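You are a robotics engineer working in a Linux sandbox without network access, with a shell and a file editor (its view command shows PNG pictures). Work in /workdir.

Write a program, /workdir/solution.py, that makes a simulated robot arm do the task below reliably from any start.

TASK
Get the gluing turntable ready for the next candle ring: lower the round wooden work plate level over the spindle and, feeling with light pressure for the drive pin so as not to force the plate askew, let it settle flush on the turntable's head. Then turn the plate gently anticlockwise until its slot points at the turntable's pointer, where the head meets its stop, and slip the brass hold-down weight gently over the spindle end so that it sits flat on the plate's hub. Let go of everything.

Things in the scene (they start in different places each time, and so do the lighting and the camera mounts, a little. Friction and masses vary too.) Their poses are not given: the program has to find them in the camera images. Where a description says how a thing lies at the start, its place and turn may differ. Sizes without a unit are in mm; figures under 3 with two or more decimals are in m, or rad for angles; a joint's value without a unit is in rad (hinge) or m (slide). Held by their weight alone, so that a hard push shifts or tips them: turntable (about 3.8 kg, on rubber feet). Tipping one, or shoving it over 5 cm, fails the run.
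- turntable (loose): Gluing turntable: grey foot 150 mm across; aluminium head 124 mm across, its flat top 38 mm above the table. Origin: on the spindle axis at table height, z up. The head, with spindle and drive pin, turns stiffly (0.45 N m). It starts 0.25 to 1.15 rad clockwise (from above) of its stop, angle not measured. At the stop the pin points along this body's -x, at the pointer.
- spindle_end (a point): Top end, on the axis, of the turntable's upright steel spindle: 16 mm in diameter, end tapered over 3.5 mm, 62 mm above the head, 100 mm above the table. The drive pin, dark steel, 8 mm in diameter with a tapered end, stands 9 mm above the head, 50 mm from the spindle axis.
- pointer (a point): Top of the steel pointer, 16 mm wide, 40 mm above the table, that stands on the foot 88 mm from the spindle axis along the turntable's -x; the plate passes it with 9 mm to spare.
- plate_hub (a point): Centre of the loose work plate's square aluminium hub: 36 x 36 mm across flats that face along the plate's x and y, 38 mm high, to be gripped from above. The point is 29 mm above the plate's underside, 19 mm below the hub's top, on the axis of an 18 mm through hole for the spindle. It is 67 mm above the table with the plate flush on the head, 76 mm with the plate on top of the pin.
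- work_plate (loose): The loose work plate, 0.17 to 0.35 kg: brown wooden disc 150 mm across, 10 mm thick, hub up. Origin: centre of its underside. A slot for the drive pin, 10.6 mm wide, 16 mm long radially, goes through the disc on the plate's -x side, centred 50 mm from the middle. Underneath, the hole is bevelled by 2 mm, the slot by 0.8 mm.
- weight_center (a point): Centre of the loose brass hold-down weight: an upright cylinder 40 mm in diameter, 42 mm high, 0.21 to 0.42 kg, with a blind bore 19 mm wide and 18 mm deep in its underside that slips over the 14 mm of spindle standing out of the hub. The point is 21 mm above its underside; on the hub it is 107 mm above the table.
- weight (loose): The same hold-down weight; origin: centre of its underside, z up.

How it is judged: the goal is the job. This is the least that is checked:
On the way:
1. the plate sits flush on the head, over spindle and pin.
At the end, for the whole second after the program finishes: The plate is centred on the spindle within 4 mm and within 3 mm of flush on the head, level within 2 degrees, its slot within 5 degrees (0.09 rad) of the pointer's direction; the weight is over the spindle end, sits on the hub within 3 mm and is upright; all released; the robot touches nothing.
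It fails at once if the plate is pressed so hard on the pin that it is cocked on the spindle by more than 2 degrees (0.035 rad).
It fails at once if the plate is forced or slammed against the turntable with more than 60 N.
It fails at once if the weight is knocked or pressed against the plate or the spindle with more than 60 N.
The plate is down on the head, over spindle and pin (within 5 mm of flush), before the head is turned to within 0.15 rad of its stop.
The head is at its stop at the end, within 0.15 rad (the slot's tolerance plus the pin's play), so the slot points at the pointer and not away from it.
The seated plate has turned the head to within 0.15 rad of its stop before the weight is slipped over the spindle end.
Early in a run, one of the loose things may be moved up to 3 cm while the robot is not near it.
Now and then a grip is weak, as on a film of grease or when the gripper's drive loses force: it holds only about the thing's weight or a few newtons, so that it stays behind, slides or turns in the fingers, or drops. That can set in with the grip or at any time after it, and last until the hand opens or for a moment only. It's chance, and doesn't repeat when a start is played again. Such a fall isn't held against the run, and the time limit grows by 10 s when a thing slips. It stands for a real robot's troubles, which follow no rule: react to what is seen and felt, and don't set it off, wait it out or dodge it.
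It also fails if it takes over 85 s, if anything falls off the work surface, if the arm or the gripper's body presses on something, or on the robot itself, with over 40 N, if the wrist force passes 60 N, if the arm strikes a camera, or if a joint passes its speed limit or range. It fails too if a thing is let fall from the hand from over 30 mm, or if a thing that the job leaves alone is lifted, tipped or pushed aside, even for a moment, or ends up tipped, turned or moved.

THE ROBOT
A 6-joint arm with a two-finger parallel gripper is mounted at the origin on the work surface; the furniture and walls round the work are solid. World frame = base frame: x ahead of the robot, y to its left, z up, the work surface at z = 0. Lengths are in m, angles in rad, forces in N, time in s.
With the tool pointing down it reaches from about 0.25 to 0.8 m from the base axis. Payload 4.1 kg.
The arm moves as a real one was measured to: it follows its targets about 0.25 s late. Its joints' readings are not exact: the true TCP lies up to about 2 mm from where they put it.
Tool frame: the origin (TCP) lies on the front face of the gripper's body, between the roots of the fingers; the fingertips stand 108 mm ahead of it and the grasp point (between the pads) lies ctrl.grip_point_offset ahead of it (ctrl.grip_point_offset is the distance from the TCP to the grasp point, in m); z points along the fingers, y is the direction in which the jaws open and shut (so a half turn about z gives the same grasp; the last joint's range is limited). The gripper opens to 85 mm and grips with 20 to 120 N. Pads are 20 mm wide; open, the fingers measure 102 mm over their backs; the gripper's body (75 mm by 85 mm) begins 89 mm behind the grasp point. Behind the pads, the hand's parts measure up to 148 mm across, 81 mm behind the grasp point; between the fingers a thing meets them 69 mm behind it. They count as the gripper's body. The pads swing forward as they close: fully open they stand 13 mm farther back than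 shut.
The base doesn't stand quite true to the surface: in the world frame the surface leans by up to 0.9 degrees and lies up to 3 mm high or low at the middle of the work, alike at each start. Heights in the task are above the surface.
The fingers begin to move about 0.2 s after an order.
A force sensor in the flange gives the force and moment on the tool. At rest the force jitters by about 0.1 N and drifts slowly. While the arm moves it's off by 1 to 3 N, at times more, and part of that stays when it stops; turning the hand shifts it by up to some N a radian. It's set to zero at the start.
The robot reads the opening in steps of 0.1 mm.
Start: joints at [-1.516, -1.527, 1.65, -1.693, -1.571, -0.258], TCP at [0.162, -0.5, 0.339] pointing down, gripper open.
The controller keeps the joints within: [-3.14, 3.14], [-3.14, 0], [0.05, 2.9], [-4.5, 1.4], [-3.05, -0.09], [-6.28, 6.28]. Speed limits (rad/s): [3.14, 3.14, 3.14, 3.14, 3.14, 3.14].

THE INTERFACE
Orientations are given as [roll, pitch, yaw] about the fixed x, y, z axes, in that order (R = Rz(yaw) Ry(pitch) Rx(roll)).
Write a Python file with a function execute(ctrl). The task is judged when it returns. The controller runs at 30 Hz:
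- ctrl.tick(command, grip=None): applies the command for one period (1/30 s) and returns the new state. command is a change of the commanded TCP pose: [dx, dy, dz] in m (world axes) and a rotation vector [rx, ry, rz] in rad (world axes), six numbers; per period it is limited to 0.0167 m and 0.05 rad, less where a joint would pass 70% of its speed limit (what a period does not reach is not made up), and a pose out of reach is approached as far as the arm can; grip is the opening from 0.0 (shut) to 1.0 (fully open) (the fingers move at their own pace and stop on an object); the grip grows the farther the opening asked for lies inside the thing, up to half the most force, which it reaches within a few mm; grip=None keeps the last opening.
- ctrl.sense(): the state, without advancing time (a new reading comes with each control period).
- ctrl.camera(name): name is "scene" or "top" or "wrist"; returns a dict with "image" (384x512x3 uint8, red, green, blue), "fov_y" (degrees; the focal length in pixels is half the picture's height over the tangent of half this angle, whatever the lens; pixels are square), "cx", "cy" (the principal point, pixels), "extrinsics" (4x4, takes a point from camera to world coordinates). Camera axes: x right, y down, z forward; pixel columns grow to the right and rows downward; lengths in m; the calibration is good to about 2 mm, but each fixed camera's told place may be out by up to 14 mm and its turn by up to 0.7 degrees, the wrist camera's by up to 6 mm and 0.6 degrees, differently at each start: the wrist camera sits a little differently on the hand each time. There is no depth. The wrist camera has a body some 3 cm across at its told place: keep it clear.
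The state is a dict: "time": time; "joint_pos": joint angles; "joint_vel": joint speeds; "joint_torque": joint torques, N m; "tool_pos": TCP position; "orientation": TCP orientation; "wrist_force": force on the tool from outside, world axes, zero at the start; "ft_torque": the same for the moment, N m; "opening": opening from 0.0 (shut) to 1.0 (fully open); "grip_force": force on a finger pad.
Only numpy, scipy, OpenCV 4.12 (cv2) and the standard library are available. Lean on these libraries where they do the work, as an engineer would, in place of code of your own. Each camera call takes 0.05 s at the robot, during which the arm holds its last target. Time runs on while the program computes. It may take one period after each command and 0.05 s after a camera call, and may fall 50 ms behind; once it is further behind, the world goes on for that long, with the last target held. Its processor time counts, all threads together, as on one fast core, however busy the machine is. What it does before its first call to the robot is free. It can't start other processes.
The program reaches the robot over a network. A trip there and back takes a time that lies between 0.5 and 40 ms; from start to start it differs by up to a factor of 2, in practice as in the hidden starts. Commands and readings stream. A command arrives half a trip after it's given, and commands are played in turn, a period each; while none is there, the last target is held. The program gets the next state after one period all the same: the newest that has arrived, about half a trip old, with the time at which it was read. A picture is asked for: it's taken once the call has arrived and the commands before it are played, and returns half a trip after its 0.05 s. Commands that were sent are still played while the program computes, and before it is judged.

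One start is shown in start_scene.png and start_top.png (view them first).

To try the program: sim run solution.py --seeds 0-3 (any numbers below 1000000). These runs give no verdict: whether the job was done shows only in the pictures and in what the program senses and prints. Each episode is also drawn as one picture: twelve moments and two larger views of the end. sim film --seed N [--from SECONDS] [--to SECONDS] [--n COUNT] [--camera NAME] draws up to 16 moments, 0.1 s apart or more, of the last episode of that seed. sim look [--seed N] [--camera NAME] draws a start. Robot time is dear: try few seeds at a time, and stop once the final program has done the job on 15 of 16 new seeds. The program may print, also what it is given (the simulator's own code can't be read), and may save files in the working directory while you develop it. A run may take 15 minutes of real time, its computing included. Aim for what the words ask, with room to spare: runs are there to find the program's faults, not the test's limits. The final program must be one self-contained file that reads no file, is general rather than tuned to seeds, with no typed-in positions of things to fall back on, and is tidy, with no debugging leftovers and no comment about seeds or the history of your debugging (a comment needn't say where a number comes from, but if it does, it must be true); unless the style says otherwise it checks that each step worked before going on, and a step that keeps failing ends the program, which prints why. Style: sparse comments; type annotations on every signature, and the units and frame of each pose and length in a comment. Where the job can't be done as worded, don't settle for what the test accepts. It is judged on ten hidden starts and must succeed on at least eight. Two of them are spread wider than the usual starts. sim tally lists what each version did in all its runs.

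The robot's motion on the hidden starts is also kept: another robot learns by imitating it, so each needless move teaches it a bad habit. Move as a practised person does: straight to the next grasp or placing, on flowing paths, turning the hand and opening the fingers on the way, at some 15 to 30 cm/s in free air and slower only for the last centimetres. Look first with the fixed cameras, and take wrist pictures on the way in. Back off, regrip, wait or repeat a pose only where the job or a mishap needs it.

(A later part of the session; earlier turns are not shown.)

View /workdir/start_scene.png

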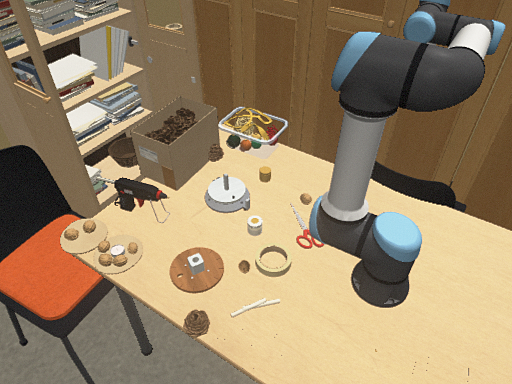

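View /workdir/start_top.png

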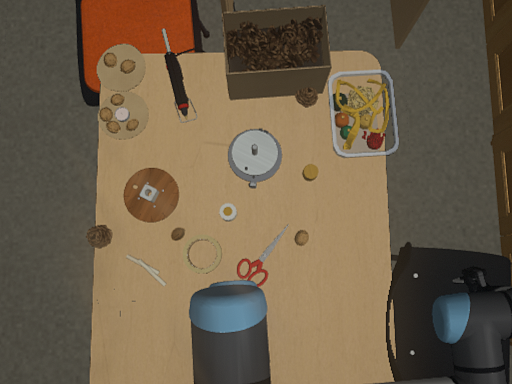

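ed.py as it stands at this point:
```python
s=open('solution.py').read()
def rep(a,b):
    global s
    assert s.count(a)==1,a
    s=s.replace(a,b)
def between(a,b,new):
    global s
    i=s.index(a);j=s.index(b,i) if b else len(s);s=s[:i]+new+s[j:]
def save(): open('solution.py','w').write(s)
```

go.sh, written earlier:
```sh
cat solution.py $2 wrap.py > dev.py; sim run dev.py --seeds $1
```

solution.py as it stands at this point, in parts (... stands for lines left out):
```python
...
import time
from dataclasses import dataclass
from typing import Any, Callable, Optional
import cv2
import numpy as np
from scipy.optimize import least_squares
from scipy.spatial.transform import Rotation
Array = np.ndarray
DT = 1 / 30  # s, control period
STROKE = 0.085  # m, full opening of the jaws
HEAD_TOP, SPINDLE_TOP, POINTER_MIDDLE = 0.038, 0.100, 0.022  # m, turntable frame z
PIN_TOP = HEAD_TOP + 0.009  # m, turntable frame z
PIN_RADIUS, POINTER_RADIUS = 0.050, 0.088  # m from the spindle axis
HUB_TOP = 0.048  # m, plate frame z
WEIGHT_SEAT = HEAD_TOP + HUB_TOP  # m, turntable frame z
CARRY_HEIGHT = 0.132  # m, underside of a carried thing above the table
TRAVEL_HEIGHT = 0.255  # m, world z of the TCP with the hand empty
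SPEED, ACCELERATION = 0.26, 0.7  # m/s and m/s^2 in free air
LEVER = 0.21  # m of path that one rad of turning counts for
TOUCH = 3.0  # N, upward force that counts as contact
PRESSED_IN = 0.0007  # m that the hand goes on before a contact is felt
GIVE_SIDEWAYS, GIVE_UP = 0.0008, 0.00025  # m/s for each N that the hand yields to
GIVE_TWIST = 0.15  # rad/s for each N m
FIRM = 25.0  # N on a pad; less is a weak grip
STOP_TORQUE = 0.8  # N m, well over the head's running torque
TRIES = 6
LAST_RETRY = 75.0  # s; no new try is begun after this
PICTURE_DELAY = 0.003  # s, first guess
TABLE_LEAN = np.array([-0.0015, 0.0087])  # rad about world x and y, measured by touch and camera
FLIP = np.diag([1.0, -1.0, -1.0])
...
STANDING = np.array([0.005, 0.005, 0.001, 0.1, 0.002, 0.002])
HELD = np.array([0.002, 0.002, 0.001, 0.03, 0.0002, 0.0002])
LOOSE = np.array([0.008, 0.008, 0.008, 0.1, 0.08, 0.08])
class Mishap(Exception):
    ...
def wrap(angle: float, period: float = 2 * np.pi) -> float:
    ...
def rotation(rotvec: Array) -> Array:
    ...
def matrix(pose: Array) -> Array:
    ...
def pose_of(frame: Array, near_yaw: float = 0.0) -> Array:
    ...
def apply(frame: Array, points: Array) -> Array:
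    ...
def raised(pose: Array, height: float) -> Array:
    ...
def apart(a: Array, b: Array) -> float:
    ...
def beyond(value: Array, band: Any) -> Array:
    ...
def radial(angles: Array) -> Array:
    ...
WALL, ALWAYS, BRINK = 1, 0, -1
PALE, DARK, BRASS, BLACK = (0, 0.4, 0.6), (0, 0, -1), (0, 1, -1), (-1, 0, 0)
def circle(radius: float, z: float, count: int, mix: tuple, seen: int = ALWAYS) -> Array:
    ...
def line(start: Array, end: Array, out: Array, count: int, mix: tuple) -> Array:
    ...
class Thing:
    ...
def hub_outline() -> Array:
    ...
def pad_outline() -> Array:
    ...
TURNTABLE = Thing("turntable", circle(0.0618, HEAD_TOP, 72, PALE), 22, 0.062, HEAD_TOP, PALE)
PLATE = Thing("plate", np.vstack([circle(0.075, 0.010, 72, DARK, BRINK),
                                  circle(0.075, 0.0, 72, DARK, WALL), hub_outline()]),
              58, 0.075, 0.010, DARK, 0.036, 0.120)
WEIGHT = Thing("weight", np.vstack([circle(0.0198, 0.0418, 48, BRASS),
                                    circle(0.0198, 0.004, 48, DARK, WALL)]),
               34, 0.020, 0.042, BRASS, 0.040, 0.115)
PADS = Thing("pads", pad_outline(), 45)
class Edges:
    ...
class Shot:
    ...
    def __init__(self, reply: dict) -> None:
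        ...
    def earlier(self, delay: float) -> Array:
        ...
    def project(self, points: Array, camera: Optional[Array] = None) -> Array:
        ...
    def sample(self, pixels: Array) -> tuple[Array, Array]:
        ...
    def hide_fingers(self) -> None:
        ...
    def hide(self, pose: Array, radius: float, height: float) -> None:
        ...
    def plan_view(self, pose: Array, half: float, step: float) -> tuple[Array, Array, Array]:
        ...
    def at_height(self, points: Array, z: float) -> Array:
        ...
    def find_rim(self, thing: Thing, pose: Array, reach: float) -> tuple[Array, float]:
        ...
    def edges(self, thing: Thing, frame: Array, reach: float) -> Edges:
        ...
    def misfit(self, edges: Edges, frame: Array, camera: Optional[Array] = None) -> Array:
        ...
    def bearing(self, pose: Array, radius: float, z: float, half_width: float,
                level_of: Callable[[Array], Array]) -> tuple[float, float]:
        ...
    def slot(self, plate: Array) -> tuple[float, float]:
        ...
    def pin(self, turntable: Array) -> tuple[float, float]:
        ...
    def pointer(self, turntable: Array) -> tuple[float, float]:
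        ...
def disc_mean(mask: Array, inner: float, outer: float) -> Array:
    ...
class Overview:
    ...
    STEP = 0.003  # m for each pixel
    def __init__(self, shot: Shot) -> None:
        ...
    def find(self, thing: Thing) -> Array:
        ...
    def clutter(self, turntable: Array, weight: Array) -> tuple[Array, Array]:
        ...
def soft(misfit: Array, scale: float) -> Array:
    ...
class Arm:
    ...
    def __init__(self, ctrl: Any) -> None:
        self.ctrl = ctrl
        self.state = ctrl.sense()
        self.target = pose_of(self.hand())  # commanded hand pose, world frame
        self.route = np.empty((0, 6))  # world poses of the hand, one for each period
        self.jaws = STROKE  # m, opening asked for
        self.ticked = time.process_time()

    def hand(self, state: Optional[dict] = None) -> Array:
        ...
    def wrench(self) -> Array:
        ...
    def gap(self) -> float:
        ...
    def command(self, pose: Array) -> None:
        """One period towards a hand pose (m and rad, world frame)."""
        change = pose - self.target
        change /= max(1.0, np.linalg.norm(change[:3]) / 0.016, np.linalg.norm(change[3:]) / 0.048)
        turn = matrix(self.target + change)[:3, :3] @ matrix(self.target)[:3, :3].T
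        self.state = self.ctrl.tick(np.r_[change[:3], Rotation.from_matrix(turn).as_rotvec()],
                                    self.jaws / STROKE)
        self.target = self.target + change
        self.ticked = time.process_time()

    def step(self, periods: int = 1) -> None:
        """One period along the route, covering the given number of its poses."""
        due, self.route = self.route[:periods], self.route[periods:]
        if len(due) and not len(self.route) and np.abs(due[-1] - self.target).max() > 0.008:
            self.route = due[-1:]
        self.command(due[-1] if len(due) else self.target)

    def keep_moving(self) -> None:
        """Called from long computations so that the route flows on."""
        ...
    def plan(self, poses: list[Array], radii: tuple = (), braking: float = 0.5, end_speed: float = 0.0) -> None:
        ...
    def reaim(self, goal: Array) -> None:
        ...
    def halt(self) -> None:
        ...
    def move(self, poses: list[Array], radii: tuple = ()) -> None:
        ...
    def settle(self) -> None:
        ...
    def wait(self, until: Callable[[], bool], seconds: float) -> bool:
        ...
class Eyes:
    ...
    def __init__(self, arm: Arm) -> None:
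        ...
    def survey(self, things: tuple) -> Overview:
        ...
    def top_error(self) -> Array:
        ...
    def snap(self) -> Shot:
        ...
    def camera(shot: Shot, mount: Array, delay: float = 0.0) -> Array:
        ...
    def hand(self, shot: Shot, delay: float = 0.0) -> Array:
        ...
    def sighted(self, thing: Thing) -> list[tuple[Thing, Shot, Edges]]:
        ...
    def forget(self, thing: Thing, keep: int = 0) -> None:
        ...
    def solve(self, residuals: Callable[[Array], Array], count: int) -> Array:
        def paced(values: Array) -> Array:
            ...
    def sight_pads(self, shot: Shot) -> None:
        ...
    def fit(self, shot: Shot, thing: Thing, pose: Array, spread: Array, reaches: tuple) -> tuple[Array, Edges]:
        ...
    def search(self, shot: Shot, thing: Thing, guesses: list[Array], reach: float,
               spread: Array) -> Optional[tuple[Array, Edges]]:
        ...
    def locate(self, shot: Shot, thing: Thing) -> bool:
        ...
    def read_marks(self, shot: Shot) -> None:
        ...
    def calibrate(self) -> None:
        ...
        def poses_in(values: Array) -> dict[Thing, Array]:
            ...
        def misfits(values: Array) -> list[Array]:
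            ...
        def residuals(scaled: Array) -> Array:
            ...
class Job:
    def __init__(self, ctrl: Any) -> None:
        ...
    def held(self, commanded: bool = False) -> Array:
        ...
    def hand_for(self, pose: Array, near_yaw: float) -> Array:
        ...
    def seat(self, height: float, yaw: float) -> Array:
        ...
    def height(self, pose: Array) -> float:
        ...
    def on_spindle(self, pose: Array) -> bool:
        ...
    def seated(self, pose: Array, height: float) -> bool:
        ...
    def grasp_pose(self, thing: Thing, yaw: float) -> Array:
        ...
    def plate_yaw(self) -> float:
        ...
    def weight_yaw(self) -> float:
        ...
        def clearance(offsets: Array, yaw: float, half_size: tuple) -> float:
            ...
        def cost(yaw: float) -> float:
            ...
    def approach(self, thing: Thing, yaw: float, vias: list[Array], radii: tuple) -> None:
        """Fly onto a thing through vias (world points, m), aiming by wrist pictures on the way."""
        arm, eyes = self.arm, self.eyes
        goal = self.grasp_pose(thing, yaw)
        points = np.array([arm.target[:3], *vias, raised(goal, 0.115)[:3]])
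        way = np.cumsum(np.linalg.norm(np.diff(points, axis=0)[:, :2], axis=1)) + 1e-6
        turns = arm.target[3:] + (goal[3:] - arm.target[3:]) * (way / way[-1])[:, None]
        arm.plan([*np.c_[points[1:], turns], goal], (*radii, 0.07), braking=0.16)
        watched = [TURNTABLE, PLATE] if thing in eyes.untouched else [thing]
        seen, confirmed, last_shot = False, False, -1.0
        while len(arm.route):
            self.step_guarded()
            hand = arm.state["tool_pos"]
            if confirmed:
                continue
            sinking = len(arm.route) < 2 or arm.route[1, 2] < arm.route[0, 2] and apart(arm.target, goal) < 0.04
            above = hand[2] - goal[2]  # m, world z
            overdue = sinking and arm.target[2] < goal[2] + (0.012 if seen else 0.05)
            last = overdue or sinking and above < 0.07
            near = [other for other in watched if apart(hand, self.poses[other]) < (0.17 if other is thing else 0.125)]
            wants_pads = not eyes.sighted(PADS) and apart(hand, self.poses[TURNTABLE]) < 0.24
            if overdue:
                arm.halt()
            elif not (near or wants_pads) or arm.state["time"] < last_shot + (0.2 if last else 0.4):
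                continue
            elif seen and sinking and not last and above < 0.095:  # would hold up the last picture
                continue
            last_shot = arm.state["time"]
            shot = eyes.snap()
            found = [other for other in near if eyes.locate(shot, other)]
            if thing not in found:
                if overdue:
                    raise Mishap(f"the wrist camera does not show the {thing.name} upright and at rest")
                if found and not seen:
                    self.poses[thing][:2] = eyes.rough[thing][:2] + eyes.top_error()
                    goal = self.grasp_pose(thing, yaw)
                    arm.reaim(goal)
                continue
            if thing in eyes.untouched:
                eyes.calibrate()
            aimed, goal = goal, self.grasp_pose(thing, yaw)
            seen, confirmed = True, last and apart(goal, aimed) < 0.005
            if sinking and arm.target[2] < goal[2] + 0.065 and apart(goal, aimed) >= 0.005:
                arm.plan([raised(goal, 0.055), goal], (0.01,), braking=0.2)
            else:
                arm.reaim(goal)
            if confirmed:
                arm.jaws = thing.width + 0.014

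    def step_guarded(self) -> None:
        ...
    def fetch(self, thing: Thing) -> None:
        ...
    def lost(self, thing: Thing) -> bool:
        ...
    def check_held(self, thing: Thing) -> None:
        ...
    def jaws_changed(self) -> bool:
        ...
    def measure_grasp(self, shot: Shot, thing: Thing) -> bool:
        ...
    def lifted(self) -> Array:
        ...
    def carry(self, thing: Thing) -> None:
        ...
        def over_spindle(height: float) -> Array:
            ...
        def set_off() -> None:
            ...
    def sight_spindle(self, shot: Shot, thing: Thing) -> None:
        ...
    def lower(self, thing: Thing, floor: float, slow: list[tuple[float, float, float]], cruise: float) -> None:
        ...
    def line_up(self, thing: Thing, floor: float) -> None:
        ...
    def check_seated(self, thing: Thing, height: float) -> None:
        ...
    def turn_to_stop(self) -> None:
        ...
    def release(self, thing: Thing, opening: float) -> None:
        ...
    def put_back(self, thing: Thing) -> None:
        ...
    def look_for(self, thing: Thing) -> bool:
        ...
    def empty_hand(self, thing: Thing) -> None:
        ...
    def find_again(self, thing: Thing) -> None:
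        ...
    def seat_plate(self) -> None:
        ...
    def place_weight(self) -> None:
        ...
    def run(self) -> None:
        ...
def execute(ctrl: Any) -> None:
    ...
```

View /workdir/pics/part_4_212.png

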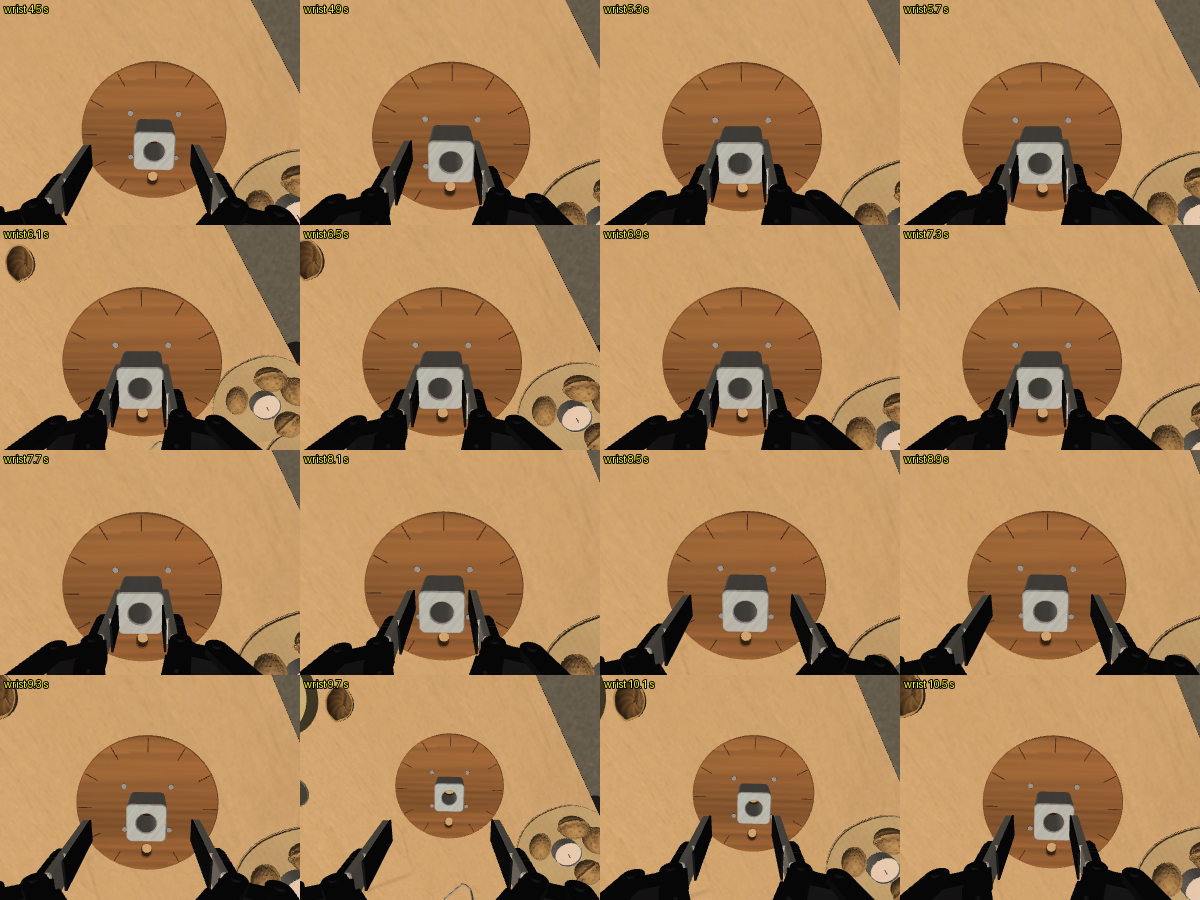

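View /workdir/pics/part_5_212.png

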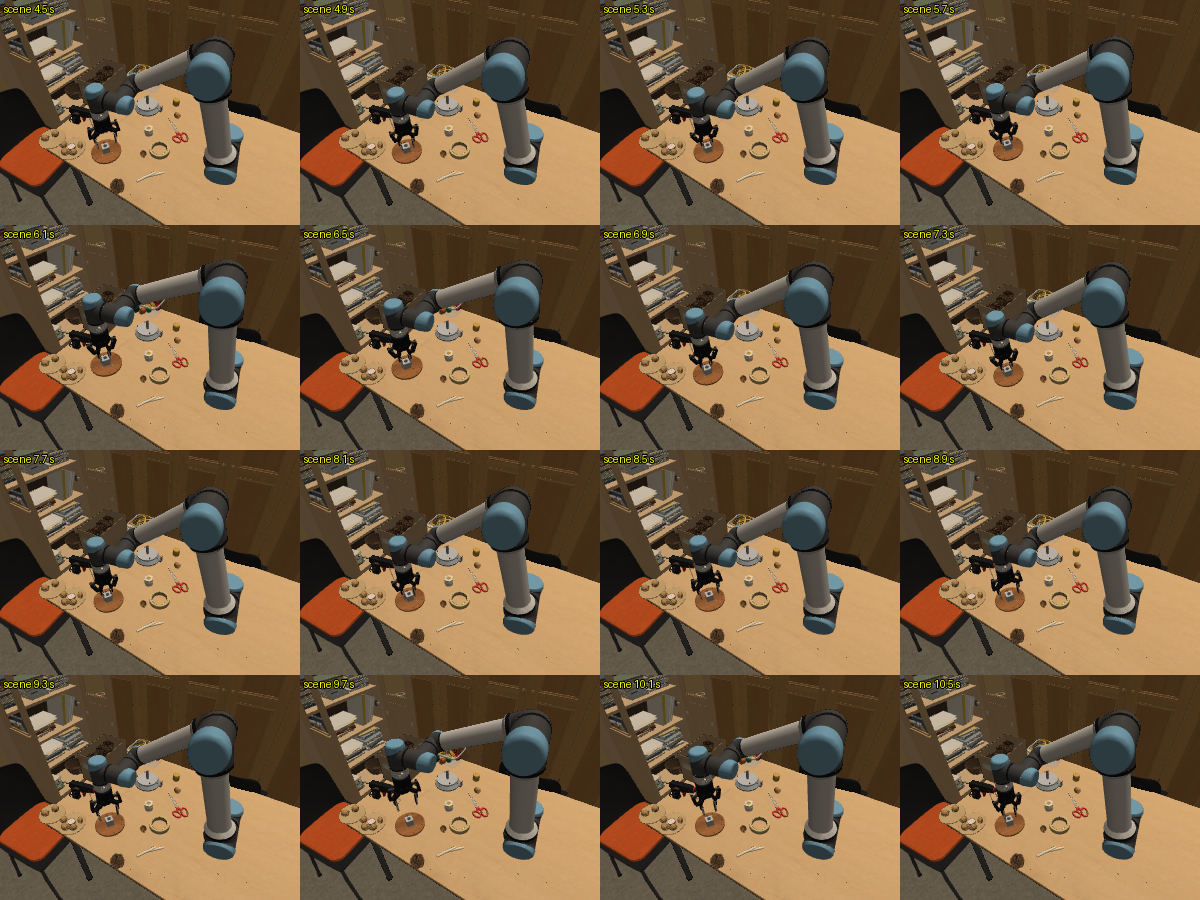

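```bash
cd /workdir && cat > inj212.py <<'E'

_loc=Eyes.locate
def _l(self,shot,thing):
    r=_loc(self,shot,thing); print(round(self.arm.state['time'],2),thing.name,r,np.round(self.poses[thing]*1e3,1),np.round(self.arm.state['tool_pos']*1e3),np.round(self.arm.target*1e3)); return r
Eyes.locate=_l
_cal=Eyes.calibrate
def _c(self):
    _cal(self); print('  cal',np.round(self.mount*1e3,1),round(self.delay*1e3,1),np.round(self.lean*1e3,1),[(s[0].name[:2],len(s[2].points)) for s in self.sightings])
Eyes.calibrate=_c
_sp=Eyes.sight_pads
def _p(self,shot):
    _sp(self,shot); print('  pads',len(self.sighted(PADS)),np.round(self.mount*1e3,1))
Eyes.sight_pads=_p
def _stop(self,thing): raise Mishap('end')
Job.carry=_stop
TRIES=1
E
sh go.sh 212 inj212.py
```

```text
seed 212: ran (7.57 s, 0.09 s of it while the program computed)
  peaks (forces smoothed over 0.04 s; joint_speed as a share of its limit): {'wrist_N': 13.29, 'joint_speed': 0.45}
  printed:
    runs/023_674.pkl
      pads 1 [ 3.5 -5.9 -2.   0.5  0.6  2.5]
    2.25 turntable True [ 506.9 -137.6    0.1   -0.    -0.3    8.2] [ 428. -190.  269.] [  458.  -131.   260. -2649.    -1.     5.]
    2.66 turntable True [ 506.6 -138.3   -0.2   -0.2    0.1    8.6] [468. -92. 257.] [  485.   -24.   250. -2965.    -1.     6.]
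    3.06 turntable True [ 506.9 -139.    -1.     0.4   -0.5    8.6] [486.   7. 249.] [  494.    79.   244. -3268.    -1.     7.]
    3.49 plate True [ 501.5  249.2   -2.2 -619.4   -2.5   10.2] [495. 115. 243.] [  501.   188.   238. -3586.    -1.     8.]
      cal [ 3.2 -5.  -2.2  6.3  2.   1.7] 2.2 [-2.7 11.2] [('pa', 48), ('tu', 71), ('tu', 60), ('tu', 51), ('pl', 71)]
    3.92 plate True [ 500.5  247.9   -3.8 -623.8   -2.1   10.9] [499. 207. 223.] [  502.   247.   188. -3750.    -3.    11.]
      cal [ 4.5 -4.6 -2.3  8.8 -3.3 10.9] 10.6 [-4.7 12.2] [('pa', 48), ('tu', 71), ('tu', 60), ('tu', 51), ('pl', 71), ('pl', 95)]
    4.36 plate True [ 499.9  245.6   -2.4 -622.6    1.    12.5] [498. 235. 166.] [  502.   247.   138. -3767.    -5.    12.]
      cal [ 5.2 -5.  -2.2  6.9 -6.4 12.1] 13.1 [-3.  11.8] [('pa', 48), ('tu', 71), ('tu', 60), ('tu', 51), ('pl', 71), ('pl', 95), ('pl', 116)]
    5.4 s, try 1: end
    Stopped: end
seed 212 drawn, picture: /workdir/pics/film_43_212.png
1 run
```

```bash
cd /workdir && cat > v212.py <<'E'
import pickle,sys,numpy as np,cv2
np.set_printoptions(suppress=True,linewidth=200,precision=1)
f=open('runs/%s.pkl'%sys.argv[1],'rb');R=[]
while 1:
    try:R.append(pickle.load(f))
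    except EOFError:break
ims=[]
for r in R:
    if 'image' in r:
        print('PIC',r['name'],r['s']['time'],np.array(r['s']['tool_pos'])*1e3,np.array(r['extrinsics'])[:3,3]*1e3)
        if r['name']=='wrist': ims.append(r['image'][...,::-1])
    elif 3.8<r['time']<6: print(round(r['time'],2),np.array(r['tool_pos'])*1e3,np.array(r['orientation'])*1e3,np.array(r['wrist_force']),round(r['opening']*85,1),round(r['grip_force'],1),np.array(r['cmd'])*1e3)
ims=ims[1:]
while len(ims)%3: ims.append(ims[0]*0)
cv2.imwrite('m.png',np.vstack([np.hstack(ims[i:i+3]) for i in range(0,len(ims),3)]))
E
python3 v212.py 023_674
```

View /workdir/m.png

```text
PIC wrist 0.0583 [ 161.6 -499.5  338.9] [ 182.6 -577.3  418.9]
PIC top 0.125 [ 161.6 -499.5  338.9] [ 207.5  -45.1 1405.4]
PIC wrist 1.75 [ 351.7 -288.7  289.7] [ 303.2 -368.2  372.1]
PIC wrist 2.2167 [ 423.3 -197.2  270.6] [ 355.4 -260.5  352.9]
PIC wrist 2.625 [ 465.9 -101.   257.6] [ 388.  -145.9  339.4]
PIC wrist 3.025 [485.4  -2.2 249.4] [404.2 -23.3 330.7]
PIC wrist 3.4583 [494.  106.2 243.3] [414.9 110.6 324.6]
PIC wrist 3.8583 [498.7 195.4 229.7] [427.7 223.4 314.3]
3.89 [498.8 201.5 226.2] [-3136.2    -6.7  2664.6] [ 0.2 -2.4  0.7] 85.0 0.0 [  0.2   4.   -9.9  -0.1   0.  -11.5]
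3.92 [498.8 206.9 222.5] [-3135.6    -7.2  2650.2] [ 0.  -3.8  0.3] 85.0 0.0 [ 0.   1.3 -4.9 -0.   0.  -3.9]
3.96 [498.7 211.6 218.9] [-3135.2    -7.5  2637.6] [-2.2 -3.2 -0.2] 85.0 0.0 [ 0.   1.  -4.8 -0.   0.  -3. ]
3.99 [498.7 215.9 215.1] [-3134.9    -7.4  2626.2] [-1.7 -3.3  0.2] 85.0 0.0 [ 0.   0.7 -4.7 -0.   0.  -2.1]
4.03 [498.6 219.7 210.8] [-3134.6    -7.6  2615.9] [-1.5 -2.6  0.2] 85.0 0.0 [-0.   0.3 -4.6 -0.1  0.1 -1.9]
4.06 [498.6 223.  206.4] [-3134.4    -7.6  2606.9] [-1.6 -2.5  0.6] 85.0 0.0 [-0.1 -0.1 -4.5 -0.3  0.1 -2.3]
4.09 [498.6 225.8 202. ] [-3134.2    -7.6  2599.1] [-2.1 -2.6  0.4] 85.0 0.0 [-0.1 -0.5 -4.4 -0.4  0.2 -2.3]
4.12 [498.6 228.2 197.3] [-3133.9    -7.8  2592.4] [-1.5 -3.2 -0.7] 85.0 0.0 [-0.1 -0.6 -4.2 -0.5  0.2 -2.3]
4.16 [498.6 230.2 192.7] [-3133.7    -7.7  2586.7] [-2.3 -2.1 -0.2] 85.0 0.0 [-0.1 -0.6 -4.  -0.4  0.2 -2. ]
4.19 [498.5 231.7 188.2] [-3133.4    -7.7  2581.6] [-1.5 -2.3 -0.1] 85.0 0.0 [-0.1 -0.4 -3.8 -0.3  0.1 -1.4]
4.22 [498.5 232.8 183.7] [-3133.2    -7.7  2577.2] [-1.4 -2.4  0. ] 85.0 0.0 [-0.  -0.2 -3.5 -0.1  0.1 -0.6]
4.26 [498.4 233.6 179.1] [-3132.8    -7.8  2573.1] [-1.5 -3.4  1.2] 85.0 0.0 [-0.1 -0.  -6.5  0.   0.   0. ]
PIC wrist 4.325 [498.3 234.4 170.5] [433.6 280.9 257.5]
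4.36 [498.2 234.6 166.2] [-3132.     -7.6  2564.2] [ 0.1 -3.7  0.2] 85.0 0.0 [-0.  -0.  -5.7  0.   0.   0. ]
4.39 [498.1 234.7 162.2] [-3131.6    -7.8  2562.2] [-0.8 -3.5  0. ] 85.0 0.0 [-0.  -0.  -2.6  0.   0.   0. ]
4.42 [498.  234.8 158.5] [-3131.3    -7.8  2560.5] [-1.8 -2.4  0.4] 85.0 0.0 [-0.  -0.  -2.4  0.   0.   0. ]
4.46 [498.  234.9 155.1] [-3131.3    -7.7  2559.2] [-1.4 -2.9 -0.4] 85.0 0.0 [-0.  -0.  -2.2  0.   0.   0. ]
4.49 [497.9 234.9 151.7] [-3131.2    -7.7  2558.2] [-1.6 -3.2 -0.8] 85.0 0.0 [-0.  -0.  -2.1  0.   0.   0. ]
4.53 [497.9 234.9 148.5] [-3131.1    -7.6  2557.3] [-1.1 -3.8 -0.4] 85.0 0.0 [-0.  -0.1 -1.9  0.1 -0.  -0. ]
4.56 [497.8 234.9 145.4] [-3131.     -7.7  2556.7] [-1.2 -3.2 -0.4] 85.0 0.0 [-0.  -0.2 -1.6  0.3 -0.1 -0.1]
4.59 [497.8 234.9 142.5] [-3130.9    -7.7  2556.3] [-1.5 -3.4 -1. ] 85.0 0.0 [-0.  -0.3 -1.4  0.4 -0.1 -0.1]
4.62 [497.7 234.9 139.8] [-3130.9    -7.6  2555.9] [-2.  -4.5 -0.5] 85.0 0.0 [-0.  -0.3 -1.2  0.4 -0.1 -0.1]
4.66 [497.6 234.8 137.2] [-3130.9    -7.7  2555.5] [-1.2 -4.8 -0.6] 85.0 0.0 [-0.  -0.2 -1.1  0.3 -0.1 -0.1]
4.69 [497.6 234.7 134.9] [-3131.     -7.7  2555.2] [-0.3 -3.5 -0.3] 85.0 0.0 [-0.  -0.1 -1.   0.1 -0.  -0. ]
4.72 [497.5 234.7 132.8] [-3131.1    -7.8  2555.1] [-0.8 -3.2 -0.6] 83.6 0.0 [-0.  -0.  -0.8  0.   0.   0. ]
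4.76 [497.5 234.5 130.8] [-3131.3    -7.8  2554.9] [-0.4 -3.7 -0.7] 79.1 0.0 [-0.  -0.  -0.6  0.   0.   0. ]
4.79 [497.5 234.4 129. ] [-3131.4    -7.8  2554.7] [-1.2 -3.2 -0.9] 74.2 0.0 [-0.  -0.  -0.5  0.   0.   0. ]
4.83 [497.4 234.3 127.4] [-3131.7    -7.9  2554.7] [-1.6 -3.8 -0.5] 69.1 0.0 [-0.  -0.  -0.3  0.   0.   0. ]
4.86 [497.4 234.1 126. ] [-3131.7    -7.9  2554.6] [-0.8 -3.3 -0.3] 64.2 0.0 [-0.  -0.  -0.1  0.   0.   0. ]
4.89 [497.3 234.1 124.7] [-3132.     -8.   2554.5] [2.5 2.5 3.4] 59.3 2.5 [0. 0. 0. 0. 0. 0.]
4.92 [497.4 234.1 123.7] [-3132.6    -7.8  2554.5] [ 0.4 -1.4  1.5] 54.2 1.0 [0. 0. 0. 0. 0. 0.]
4.96 [497.4 233.9 122.8] [-3132.5    -7.9  2554.4] [-1.7 -4.1 -0.2] 50.6 0.0 [0. 0. 0. 0. 0. 0.]
4.99 [497.3 233.9 122.1] [-3132.5    -7.9  2554.4] [-1.2 -3.   0.7] 50.0 0.4 [0. 0. 0. 0. 0. 0.]
5.03 [497.3 233.9 121.4] [-3132.7    -7.9  2554.3] [-1.1 -3.   0.9] 50.0 0.6 [0. 0. 0. 0. 0. 0.]
5.06 [497.3 233.9 121. ] [-3132.8    -7.9  2554.4] [-1.1 -2.9  1. ] 50.0 0.6 [0. 0. 0. 0. 0. 0.]
5.09 [497.3 233.8 120.6] [-3133.     -7.8  2554.3] [-1.1 -2.5  1.4] 49.0 0.4 [0. 0. 0. 0. 0. 0.]
5.12 [497.3 233.8 120.3] [-3133.1    -7.8  2554.3] [-0.7 -2.8  1.3] 47.2 0.3 [0. 0. 0. 0. 0. 0.]
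5.16 [497.3 233.8 120.1] [-3133.     -7.8  2554.3] [-0.1 -2.1  1.7] 45.4 0.5 [0. 0. 0. 0. 0. 0.]
5.19 [497.3 233.8 119.9] [-3133.     -7.8  2554.4] [ 0.2 -1.8  1.9] 43.4 0.6 [0. 0. 0. 0. 0. 0.]
5.22 [497.3 233.8 119.8] [-3133.     -7.8  2554.3] [-0.  -1.2  2.2] 41.7 0.6 [0. 0. 0. 0. 0. 0.]
5.26 [497.3 233.8 119.7] [-3133.1    -7.8  2554.3] [-0.2 -1.   2.2] 39.9 0.6 [0. 0. 0. 0. 0. 0.]
5.29 [497.3 233.8 119.6] [-3133.1    -7.8  2554.3] [-0.  -1.1  2.1] 37.9 0.6 [0. 0. 0. 0. 0. 0.]
5.33 [497.3 233.8 119.5] [-3133.1    -7.9  2554.3] [ 0.1 -1.2  2.5] 36.1 0.6 [0. 0. 0. 0. 0. 0.]
5.36 [497.3 233.7 119.6] [-3133.1    -7.6  2554.2] [-5.  -4.3 11.8] 34.6 28.0 [0. 0. 0. 0. 0. 0.]
5.39 [497.4 233.7 119.8] [-3133.3    -7.2  2554.3] [-6.2 -4.7 16. ] 33.4 58.5 [0. 0. 0. 0. 0. 0.]
5.42 [497.4 233.8 119.9] [-3133.6    -6.9  2554.4] [-4.8 -4.1 11.4] 33.4 59.7 [0. 0. 0. 0. 0. 0.]
5.46 [497.4 233.8 119.9] [-3133.6    -7.   2554.4] [-5.  -3.8 11.9] 33.4 59.8 [0. 0. 0. 0. 0. 0.]
5.49 [497.4 233.7 119.9] [-3133.6    -6.9  2554.3] [-5.  -3.7 12.4] 33.4 59.9 [0. 0. 0. 0. 0. 0.]
5.53 [497.4 233.7 119.9] [-3133.6    -7.   2554.4] [-5.  -3.6 12.4] 33.4 59.9 [0. 0. 0. 0. 0. 0.]
5.56 [497.4 233.8 119.9] [-3133.6    -6.9  2554.3] [-5.2 -3.8 12.5] 33.4 59.9 [0. 0. 0. 0. 0. 0.]
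5.59 [497.4 233.7 119.8] [-3133.5    -7.1  2554.3] [-1.4 -3.  -2. ] 34.9 26.1 [0. 0. 0. 0. 0. 0.]
5.62 [497.2 233.7 119.4] [-3132.9    -7.7  2554.3] [-1.2 -4.2  0.1] 39.4 0.0 [0. 0. 0. 0. 0. 0.]
5.66 [497.2 233.7 119.3] [-3132.7    -7.9  2554.3] [-1.5 -3.8 -0.1] 44.3 0.0 [0. 0. 0. 0. 0. 0.]
5.69 [497.2 233.6 119.2] [-3132.6    -8.   2554.3] [-1.5 -3.8 -0.1] 49.3 0.0 [0. 0. 0. 0. 0. 0.]
5.72 [497.2 233.7 119.2] [-3132.6    -8.   2554.3] [-1.3 -3.9  0.2] 54.2 0.0 [0. 0. 0. 0. 0. 0.]
5.76 [497.2 233.6 119.2] [-3132.6    -8.   2554.2] [-1.1 -3.9  0. ] 59.3 0.0 [0. 0. 0. 0. 0. 0.]
5.79 [497.1 233.7 119.1] [-3132.5    -8.   2554.3] [-1.2 -3.9  0. ] 64.2 0.0 [0. 0. 0. 0. 0. 0.]
5.83 [497.2 233.6 119.1] [-3132.5    -8.1  2554.2] [-1.4 -3.9  0.1] 69.1 0.0 [0. 0. 0. 0. 0. 0.]
5.86 [497.2 233.6 119.2] [-3132.6    -8.   2554.2] [-1.4 -3.9  0.4] 74.2 0.0 [0. 0. 0. 0. 0. 0.]
5.89 [497.2 233.6 119.2] [-3132.5    -8.   2554.2] [-1.2 -3.9  0.2] 79.1 0.0 [0. 0. 0. 0. 0. 0.]
5.92 [497.2 233.7 119.2] [-3132.6    -8.   2554.3] [-1.2 -3.7  0.4] 83.8 0.0 [0. 0. 0. 0. 0. 0.]
5.96 [497.2 233.7 119.2] [-3132.6    -8.   2554.3] [-1.2 -4.   0.2] 85.0 0.0 [0. 0. 0. 0. 0. 0.]
5.99 [497.2 233.7 119.2] [-3132.6    -8.   2554.2] [-1.3 -3.9  0. ] 85.0 0.0 [0. 0. 0. 0. 0. 0.]
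```

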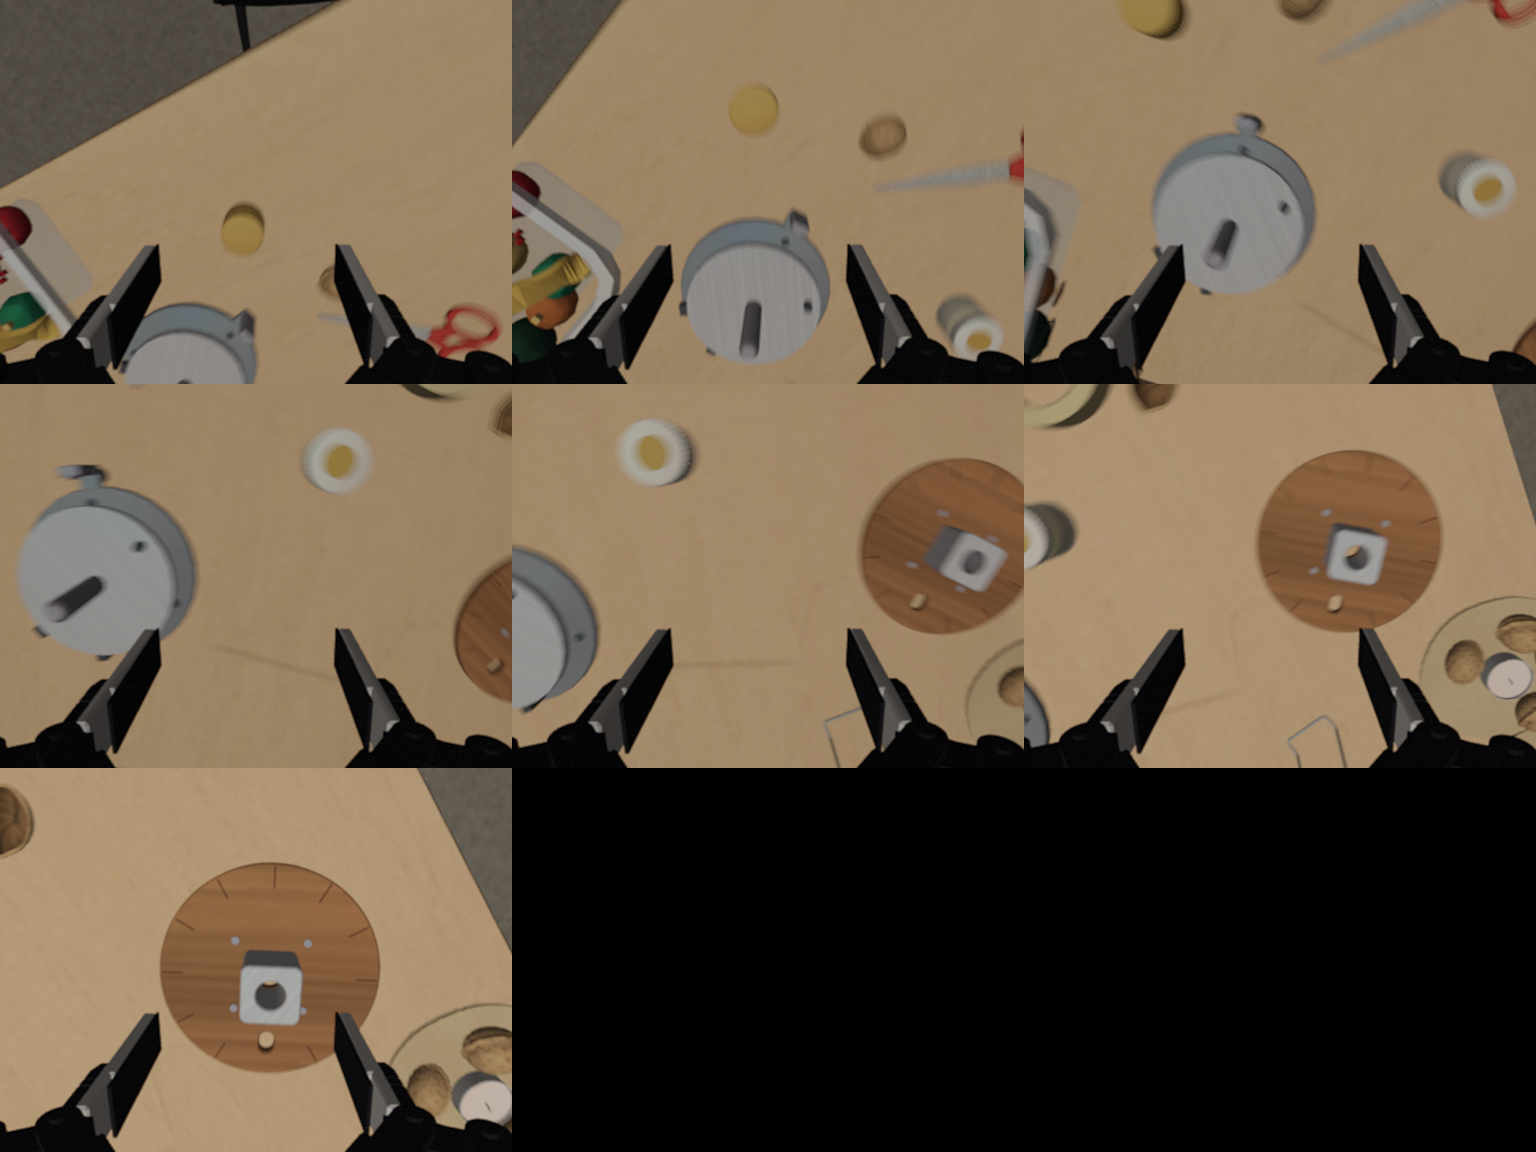

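```bash
cd /workdir && cat > loss.py <<'E'
import pickle,glob,numpy as np
from scipy.spatial.transform import Rotation as Ro
np.set_printoptions(suppress=True,linewidth=200,precision=1)
def load(fn):
    f=open(fn,'rb');R=[]
    while 1:
        try:R.append(pickle.load(f))
        except EOFError:return R
if __name__=='__main__':
  for fn in sorted(glob.glob('runs/*.pkl')):
    R=[r for r in load(fn) if 'cmd' in r]
    if len(R)<50: continue
    P=np.array([r['tool_pos'] for r in R]);C=np.array([r['cmd'] for r in R])
    Y=np.unwrap([r['orientation'][2] for r in R]);Q=np.array([r['joint_pos'] for r in R])
    T=P[0]+np.cumsum(C[:,:3],0);TY=Y[0]+np.cumsum(C[:,5])
    th=np.diff(np.r_[np.arctan2(P[0,1],P[0,0]),np.arctan2(T[:,1],T[:,0])])
    w=np.abs(C[:,5]-th)
    pred=(np.maximum(1-0.0733/np.maximum(w,1e-9),0)[:,None]*C[:,:3]).sum(0)
    g=[i for i,r in enumerate(R) if r['grip_force']>25]
    i=g[0] if g else -1
    print(fn,'grip',(T[i]-P[i])*1e3,round((TY[i]-Y[i])*1e3,1),'end',(T[-1]-P[-1])*1e3,round((TY[-1]-Y[-1])*1e3,1),'wrist max',round(w.max(),3),(w>0.0733).sum(),'pred',pred*1e3,'elbow min',round(Q[:,2].min(),2))
E
python3 loss.py; ls runs | wc -l; ls *.pkl 2>/dev/null | head
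```

```text
runs/005_184.pkl grip [-0.1 -0.  -0.4] -0.1 end [ 0. -0. -0.] -0.1 wrist max 0.035 0 pred [0. 0. 0.] elbow min 1.65
runs/006_262.pkl grip [-0.1 -0.  -0.4] -0.1 end [-0.1  0.1  2. ] 0.1 wrist max 0.048 0 pred [0. 0. 0.] elbow min 1.64
runs/007_261.pkl grip [-0.1 -0.1 -0.4] -0.1 end [-0.1  0.   1.6] -0.0 wrist max 0.048 0 pred [0. 0. 0.] elbow min 1.61
runs/008_298.pkl grip [-0.1  0.  -0.2] 0.0 end [-0.1 -0.   1.6] -0.1 wrist max 0.048 0 pred [0. 0. 0.] elbow min 1.65
runs/009_337.pkl grip [-0.  -0.  -0.3] 0.0 end [-0.   0.   1.7] 0.0 wrist max 0.048 0 pred [0. 0. 0.] elbow min 1.65
runs/010_429.pkl grip [-0.1 -0.  -0.4] 0.0 end [ 0.   0.1 -0.1] 0.2 wrist max 0.064 0 pred [0. 0. 0.] elbow min 1.65
runs/011_639.pkl grip [-0.  -0.  -0.3] -0.0 end [-0.1  0.   1.8] -0.0 wrist max 0.048 0 pred [0. 0. 0.] elbow min 1.65
runs/012_642.pkl grip [-0.1 -0.  -0.4] -0.1 end [-0.   0.   1.9] 0.0 wrist max 0.058 0 pred [0. 0. 0.] elbow min 1.65
runs/013_640.pkl grip [-0.1  0.  -0.4] -0.0 end [-0.1  0.   1.9] -0.0 wrist max 0.048 0 pred [0. 0. 0.] elbow min 1.65
runs/014_641.pkl grip [-0.2 -0.  -0.5] -0.0 end [-0.1  0.   1.8] 0.0 wrist max 0.048 0 pred [0. 0. 0.] elbow min 1.65
runs/015_672.pkl grip [-0.2 -0.  -0.4] -0.2 end [-0.1  0.   1.8] 0.0 wrist max 0.048 0 pred [0. 0. 0.] elbow min 1.65
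runs/016_675.pkl grip [-0.1 -0.  -0.5] -0.0 end [-0.1  0.   1.8] 0.0 wrist max 0.073 0 pred [0. 0. 0.] elbow min 1.65
runs/017_832.pkl grip [-0.1  0.  -0.3] 0.0 end [-0.1  0.   1.9] 0.0 wrist max 0.048 0 pred [0. 0. 0.] elbow min 1.61
runs/018_874.pkl grip [-0.1  0.  -0.3] -0.1 end [ 0.1  0.1 -1.6] 0.4 wrist max 0.064 0 pred [0. 0. 0.] elbow min 1.63
runs/019_897.pkl grip [-0.1 -0.  -0.3] 0.0 end [-0.1  0.   2. ] 0.0 wrist max 0.048 0 pred [0. 0. 0.] elbow min 1.62
runs/020_1.pkl grip [-0.1  0.  -0.3] 0.1 end [-0.   0.   1.7] -0.2 wrist max 0.056 0 pred [0. 0. 0.] elbow min 1.64
runs/021_0.pkl grip [-0.1  0.  -0.4] -0.0 end [0.  0.  0.1] 2.7 wrist max 0.072 0 pred [0. 0. 0.] elbow min 1.53
runs/022_365.pkl grip [-0.1  0.  -0.3] 0.0 end [ 0.  0. -0.] 0.1 wrist max 0.038 0 pred [0. 0. 0.] elbow min 1.65
runs/023_674.pkl grip [ 4.  11.9 -1.9] -38.6 end [ 4.2 12.  -1.4] -38.7 wrist max 0.081 8 pred [ 3.7  9.4 -1.2] elbow min 1.65
24
```

```bash
cd /workdir && cat > loss2.py <<'E'
from loss import *
for fn in sorted(glob.glob('runs/*.pkl')):
    R=[r for r in load(fn) if 'cmd' in r]
    if len(R)<50: continue
    Y=np.unwrap([r['orientation'][2] for r in R])
    P=np.c_[[r['tool_pos'] for r in R],Y];C=np.array([r['cmd'] for r in R]);Q=np.array([r['joint_pos'] for r in R])
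    T=P[0]+np.cumsum(C[:,[0,1,2,5]],0)
    q=np.r_[Q[0,0],Q[:-1,0]];Tp=T-C[:,[0,1,2,5]]
    w=np.abs(C[:,5]-(np.cos(q)*C[:,1]-np.sin(q)*C[:,0])/(np.cos(q)*Tp[:,0]+np.sin(q)*Tp[:,1]))
    pred=(np.maximum(1-0.0733/np.maximum(w,1e-9),0)[:,None]*C[:,:3]).sum(0)
    ex=[]
    for i in range(len(T)):
        h=T[max(i-15,0):i+1];lo,hi=h.min(0),h.max(0)
        ex.append(np.maximum(np.abs(P[i]-(lo+hi)/2)-0.55*(hi-lo),0))
    ex=np.array(ex); print(fn,ex.max(0)*1e3,round(w.max(),3),pred*1e3)
print(np.c_[[r['time'] for r in R],ex*1e3][105:130])
E
python3 loss2.py
```

```text
runs/005_184.pkl [0.5 0.7 0.7 4.1] 0.037 [0. 0. 0.]
runs/006_262.pkl [0.8 0.8 1.1 1.9] 0.049 [0. 0. 0.]
runs/007_261.pkl [0.7 1.1 1.  1.4] 0.048 [0. 0. 0.]
runs/008_298.pkl [0.8 0.8 0.9 1.8] 0.048 [0. 0. 0.]
runs/009_337.pkl [0.5 0.9 0.7 1.6] 0.048 [0. 0. 0.]
runs/010_429.pkl [0.7 0.9 2.1 1.6] 0.063 [0. 0. 0.]
runs/011_639.pkl [0.5 0.6 0.9 1.4] 0.048 [0. 0. 0.]
runs/012_642.pkl [0.4 0.7 0.8 3.6] 0.066 [0. 0. 0.]
runs/013_640.pkl [0.4 0.7 1.1 1.5] 0.05 [0. 0. 0.]
runs/014_641.pkl [0.4 0.6 0.8 1.3] 0.048 [0. 0. 0.]
runs/015_672.pkl [0.5 0.8 0.7 3. ] 0.048 [0. 0. 0.]
runs/016_675.pkl [0.5 0.7 0.9 3.3] 0.073 [0. 0. 0.]
runs/017_832.pkl [ 1.2  1.   1.3 10.1] 0.048 [0. 0. 0.]
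runs/018_874.pkl [0.8 1.2 0.6 2.5] 0.064 [0. 0. 0.]
runs/019_897.pkl [0.5 0.8 1.  2.7] 0.048 [0. 0. 0.]
runs/020_1.pkl [1.6 1.4 1.1 1.4] 0.057 [0. 0. 0.]
runs/021_0.pkl [ 1.   1.6  1.9 11. ] 0.071 [0. 0. 0.]
runs/022_365.pkl [0.5 0.6 0.6 0.4] 0.043 [0. 0. 0.]
runs/023_674.pkl [ 4.2 12.   2.2 38.8] 0.083 [ 4.7 13.3 -1.5]
[[ 4.2  3.3  0.   0.   0. ]
 [ 4.2  3.2  0.   0.   0. ]
 [ 4.2  3.2  0.   0.   0. ]
 [ 4.3  3.3  0.   0.   0. ]
 [ 4.4  3.4  0.   0.   0. ]
 [ 4.4  3.5  0.1  0.   0. ]
 [ 4.4  3.6  6.9  0.   9.7]
 [ 4.5  3.6 11.   0.  20.5]
 [ 4.5  3.7 11.9  0.  23.6]
 [ 4.5  3.6 11.8  0.  25.9]
 [ 4.6  3.7 11.5  0.  27.4]
 [ 4.6  3.7 11.2  0.  28.9]
 [ 4.6  3.7 10.9  0.  31. ]
 [ 4.7  3.7 10.8  0.  33. ]
 [ 4.7  3.7 10.8  0.  35. ]
 [ 4.7  3.8 10.9  0.  37. ]
 [ 4.8  3.8 11.1  0.  38.4]
 [ 4.8  3.9 11.2  0.  38.8]
 [ 4.8  4.  11.3  0.  38.7]
 [ 4.9  4.  11.5  0.  38.6]
 [ 4.9  4.  11.5  0.  38.6]
 [ 4.9  4.  11.5  0.  38.5]
 [ 5.   4.  11.7  0.  38.4]
 [ 5.   4.  11.7  0.  38.5]
 [ 5.   4.  11.8  0.  38.4]]
```

```bash
cd /workdir && python3 - <<'E'
from ed import *
rep('''        change /= max(1.0, np.linalg.norm(change[:3]) / 0.016, np.linalg.norm(change[3:]) / 0.048)
''','''        ahead = radial(np.array(self.state["joint_pos"][0]))
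        last_joint = change[3] - np.cross(ahead, change[:3])[2] / (ahead @ self.target[:3])  # rad; undoes the base
        change /= max(1.0, np.linalg.norm(change[:3]) / 0.016, np.linalg.norm(change[3:]) / 0.048,
                      abs(last_joint) / JOINT_STEP)
''')
rep('''        self.target = self.target + change
        self.ticked = time.process_time()
''','''        self.target = self.target + change
        self.ticked = time.process_time()
        self.resync()

    def resync(self) -> None:
        """Correct the target if the hand lies outside its recent targets: some motion was not played."""
        self.recent = np.vstack([self.recent[-15:], self.target])
        low, high = self.recent.min(0), self.recent.max(0)
        missed = beyond(pose_of(self.hand(), self.target[3]) - (low + high) / 2, 0.55 * (high - low))
        if (np.abs(missed[:4]) > [0.0025, 0.0025, 0.004, 0.02]).any():  # m and rad, world frame
            self.target, self.recent = self.target + missed, self.recent + missed
''')
rep('''        self.route = np.empty((0, 6))''','''        self.recent = self.target[None]  # the last targets
        self.route = np.empty((0, 6))''')
rep('''LEVER = 0.21''','''JOINT_STEP = 0.062  # rad in one period, within what the controller plays
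LEVER = 0.21''')
rep('''            last = overdue or sinking and above < 0.07
''','''            last = overdue or sinking and above < 0.07 and hand[2] > arm.target[2]
''')
save()
E
cat inj212.py > inj212b.py; echo 'JOINT_STEP=1.0' >> inj212b.py; sh go.sh 212 inj212b.py; python3 v212.py $(ls runs | tail -1 | sed s/.pkl//) | awk 'NR>8 && NR%3==0' | head -24; sim run solution.py --seeds 212
```

```text
seed 212: ran (7.57 s, 0.08 s of it while the program computed)
  peaks (forces smoothed over 0.04 s; joint_speed as a share of its limit): {'wrist_N': 12.76, 'joint_speed': 0.45}
  printed:
    runs/024_782.pkl
      pads 1 [ 3.5 -5.9 -2.   0.4  0.6  2.5]
    2.27 turntable True [ 506.9 -137.6    0.1   -0.    -0.3    8.3] [ 432. -182.  268.] [  463.  -120.   259. -2685.    -1.     5.]
    2.65 turntable True [ 506.7 -138.3   -0.3   -0.2   -0.     8.6] [469. -93. 257.] [  485.   -24.   250. -2964.    -1.     6.]
    3.05 turntable True [ 506.9 -139.    -1.1    1.7   -0.4    8.6] [486.   7. 249.] [  494.    79.   244. -3268.    -1.     7.]
    3.52 plate True [ 501.5  249.3   -2.3 -618.7   -2.4   10.1] [495. 123. 243.] [  502.   195.   237. -3607.    -1.     8.]
      cal [ 3.2 -4.9 -2.2  6.5  1.8  1.5] 2.2 [-2.8 11.1] [('pa', 48), ('tu', 70), ('tu', 59), ('tu', 49), ('pl', 72)]
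    3.92 plate True [ 500.4  247.9   -3.7 -620.7   -2.1   10.9] [499. 207. 223.] [  502.   247.   188. -3749.    -3.    11.]
      cal [ 4.6 -4.6 -2.3  9.2 -3.9 11.3] 11.3 [-4.6 12. ] [('pa', 48), ('tu', 70), ('tu', 59), ('tu', 49), ('pl', 72), ('pl', 98)]
    4.38 plate True [ 499.8  245.5   -2.4 -622.     1.    12.4] [500. 235. 162.] [  502.   247.   135. -3764.    -5.    12.]
      cal [ 5.2 -5.  -2.2  6.9 -6.4 12. ] 12.9 [-2.8 11.3] [('pa', 48), ('tu', 70), ('tu', 59), ('tu', 49), ('pl', 72), ('pl', 98), ('pl', 116)]
    5.3 s, try 1: end
    Stopped: end
seed 212 drawn, picture: /workdir/pics/film_44_212.png
1 run
3.88 [499.3 201.2 226.5] [-3136.5    -6.3  2663.6] [-0.  -1.7  0.6] 85.0 0.0 [ -0.3   4.4 -10.4  -0.4   0.5 -10.9]
3.98 [499.2 215.7 215.4] [-3135.4    -6.9  2625.3] [-2.1 -3.5  0.5] 85.0 0.0 [ 0.   0.7 -4.7 -0.   0.  -2.1]
4.08 [498.9 225.8 202. ] [-3134.3    -7.4  2598.6] [-1.8 -2.3  0.7] 85.0 0.0 [-0.1 -0.4 -4.3 -0.3  0.1 -1.4]
4.18 [498.8 231.9 188.1] [-3133.6    -7.6  2581.8] [-2.3 -2.2 -0.1] 85.0 0.0 [-0.1 -0.7 -3.8 -0.4  0.2 -1.5]
PIC wrist 4.3167 [499.6 234.8 170.5] [434.4 281.1 257.5]
4.42 [500.  235.  158.5] [-3131.6    -7.8  2562.6] [-1.9 -2.6  0.2] 85.0 0.0 [-0.  -0.  -2.4  0.   0.   0. ]
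4.52 [500.2 235.1 148.5] [-3131.3    -7.5  2559.3] [-1.2 -4.4 -0.4] 85.0 0.0 [-0.  -0.  -1.9  0.   0.   0. ]
4.62 [500.2 238.2 139.8] [-3131.1    -7.4  2551.1] [-2.2 -4.7 -1. ] 85.0 0.0 [-0.  -0.3 -1.2  0.4 -0.2  0.1]
4.72 [500.1 241.6 132.7] [-3131.2    -7.6  2543.9] [-0.4 -2.8 -1. ] 85.0 0.0 [-0.  -0.1 -0.8  0.1 -0.1  0. ]
4.82 [500.  243.2 127.3] [-3131.7    -7.5  2539.5] [-1.3 -4.1 -0.4] 74.2 0.0 [-0.  -0.  -0.3  0.   0.   0. ]
4.92 [499.9 244.  123.6] [-3132.1    -7.7  2537.3] [-1.5 -4.3 -0.6] 59.3 0.0 [0. 0. 0. 0. 0. 0.]
5.02 [499.9 244.3 121.3] [-3132.4    -7.7  2536.2] [-1.9 -3.9 -0.6] 50.0 0.0 [0. 0. 0. 0. 0. 0.]
5.12 [499.9 244.4 120.1] [-3132.6    -7.7  2535.8] [-2.1 -3.7 -0.3] 47.2 0.0 [0. 0. 0. 0. 0. 0.]
5.22 [499.8 244.5 119.5] [-3132.7    -7.7  2535.5] [-1.6 -3.5  0.1] 41.7 0.0 [0. 0. 0. 0. 0. 0.]
5.32 [500.  244.6 119.4] [-3133.4    -7.5  2535.4] [-0.7 -2.4  1.9] 36.1 0.3 [0. 0. 0. 0. 0. 0.]
5.42 [500.1 244.6 119.9] [-3133.9    -6.6  2535.4] [-4.3 -4.3 11. ] 33.4 59.9 [0. 0. 0. 0. 0. 0.]
5.52 [500.1 244.6 119.8] [-3133.8    -6.6  2535.5] [-4.8 -4.1 11.8] 33.4 60.0 [0. 0. 0. 0. 0. 0.]
5.62 [499.9 244.6 119.4] [-3133.2    -7.3  2535.4] [-1.3 -3.9 -0. ] 39.4 0.0 [0. 0. 0. 0. 0. 0.]
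5.72 [499.9 244.5 119.1] [-3132.9    -7.6  2535.3] [-1.3 -4.   0.1] 54.2 0.0 [0. 0. 0. 0. 0. 0.]
5.82 [499.8 244.5 119.1] [-3132.8    -7.7  2535.3] [-1.4 -3.8 -0. ] 69.1 0.0 [0. 0. 0. 0. 0. 0.]
5.92 [499.8 244.5 119.1] [-3132.8    -7.7  2535.4] [-1.1 -3.9  0.2] 83.8 0.0 [0. 0. 0. 0. 0. 0.]
seed 212: ran (26.29 s)
  peaks (forces smoothed over 0.04 s; joint_speed as a share of its limit): {'wrist_N': 14.87, 'joint_speed': 0.52}
  printed:
    Done: the plate is seated and at its stop, and the weight is on the hub
seed 212 drawn, picture: /workdir/pics/film_45_212.png
1 run
```

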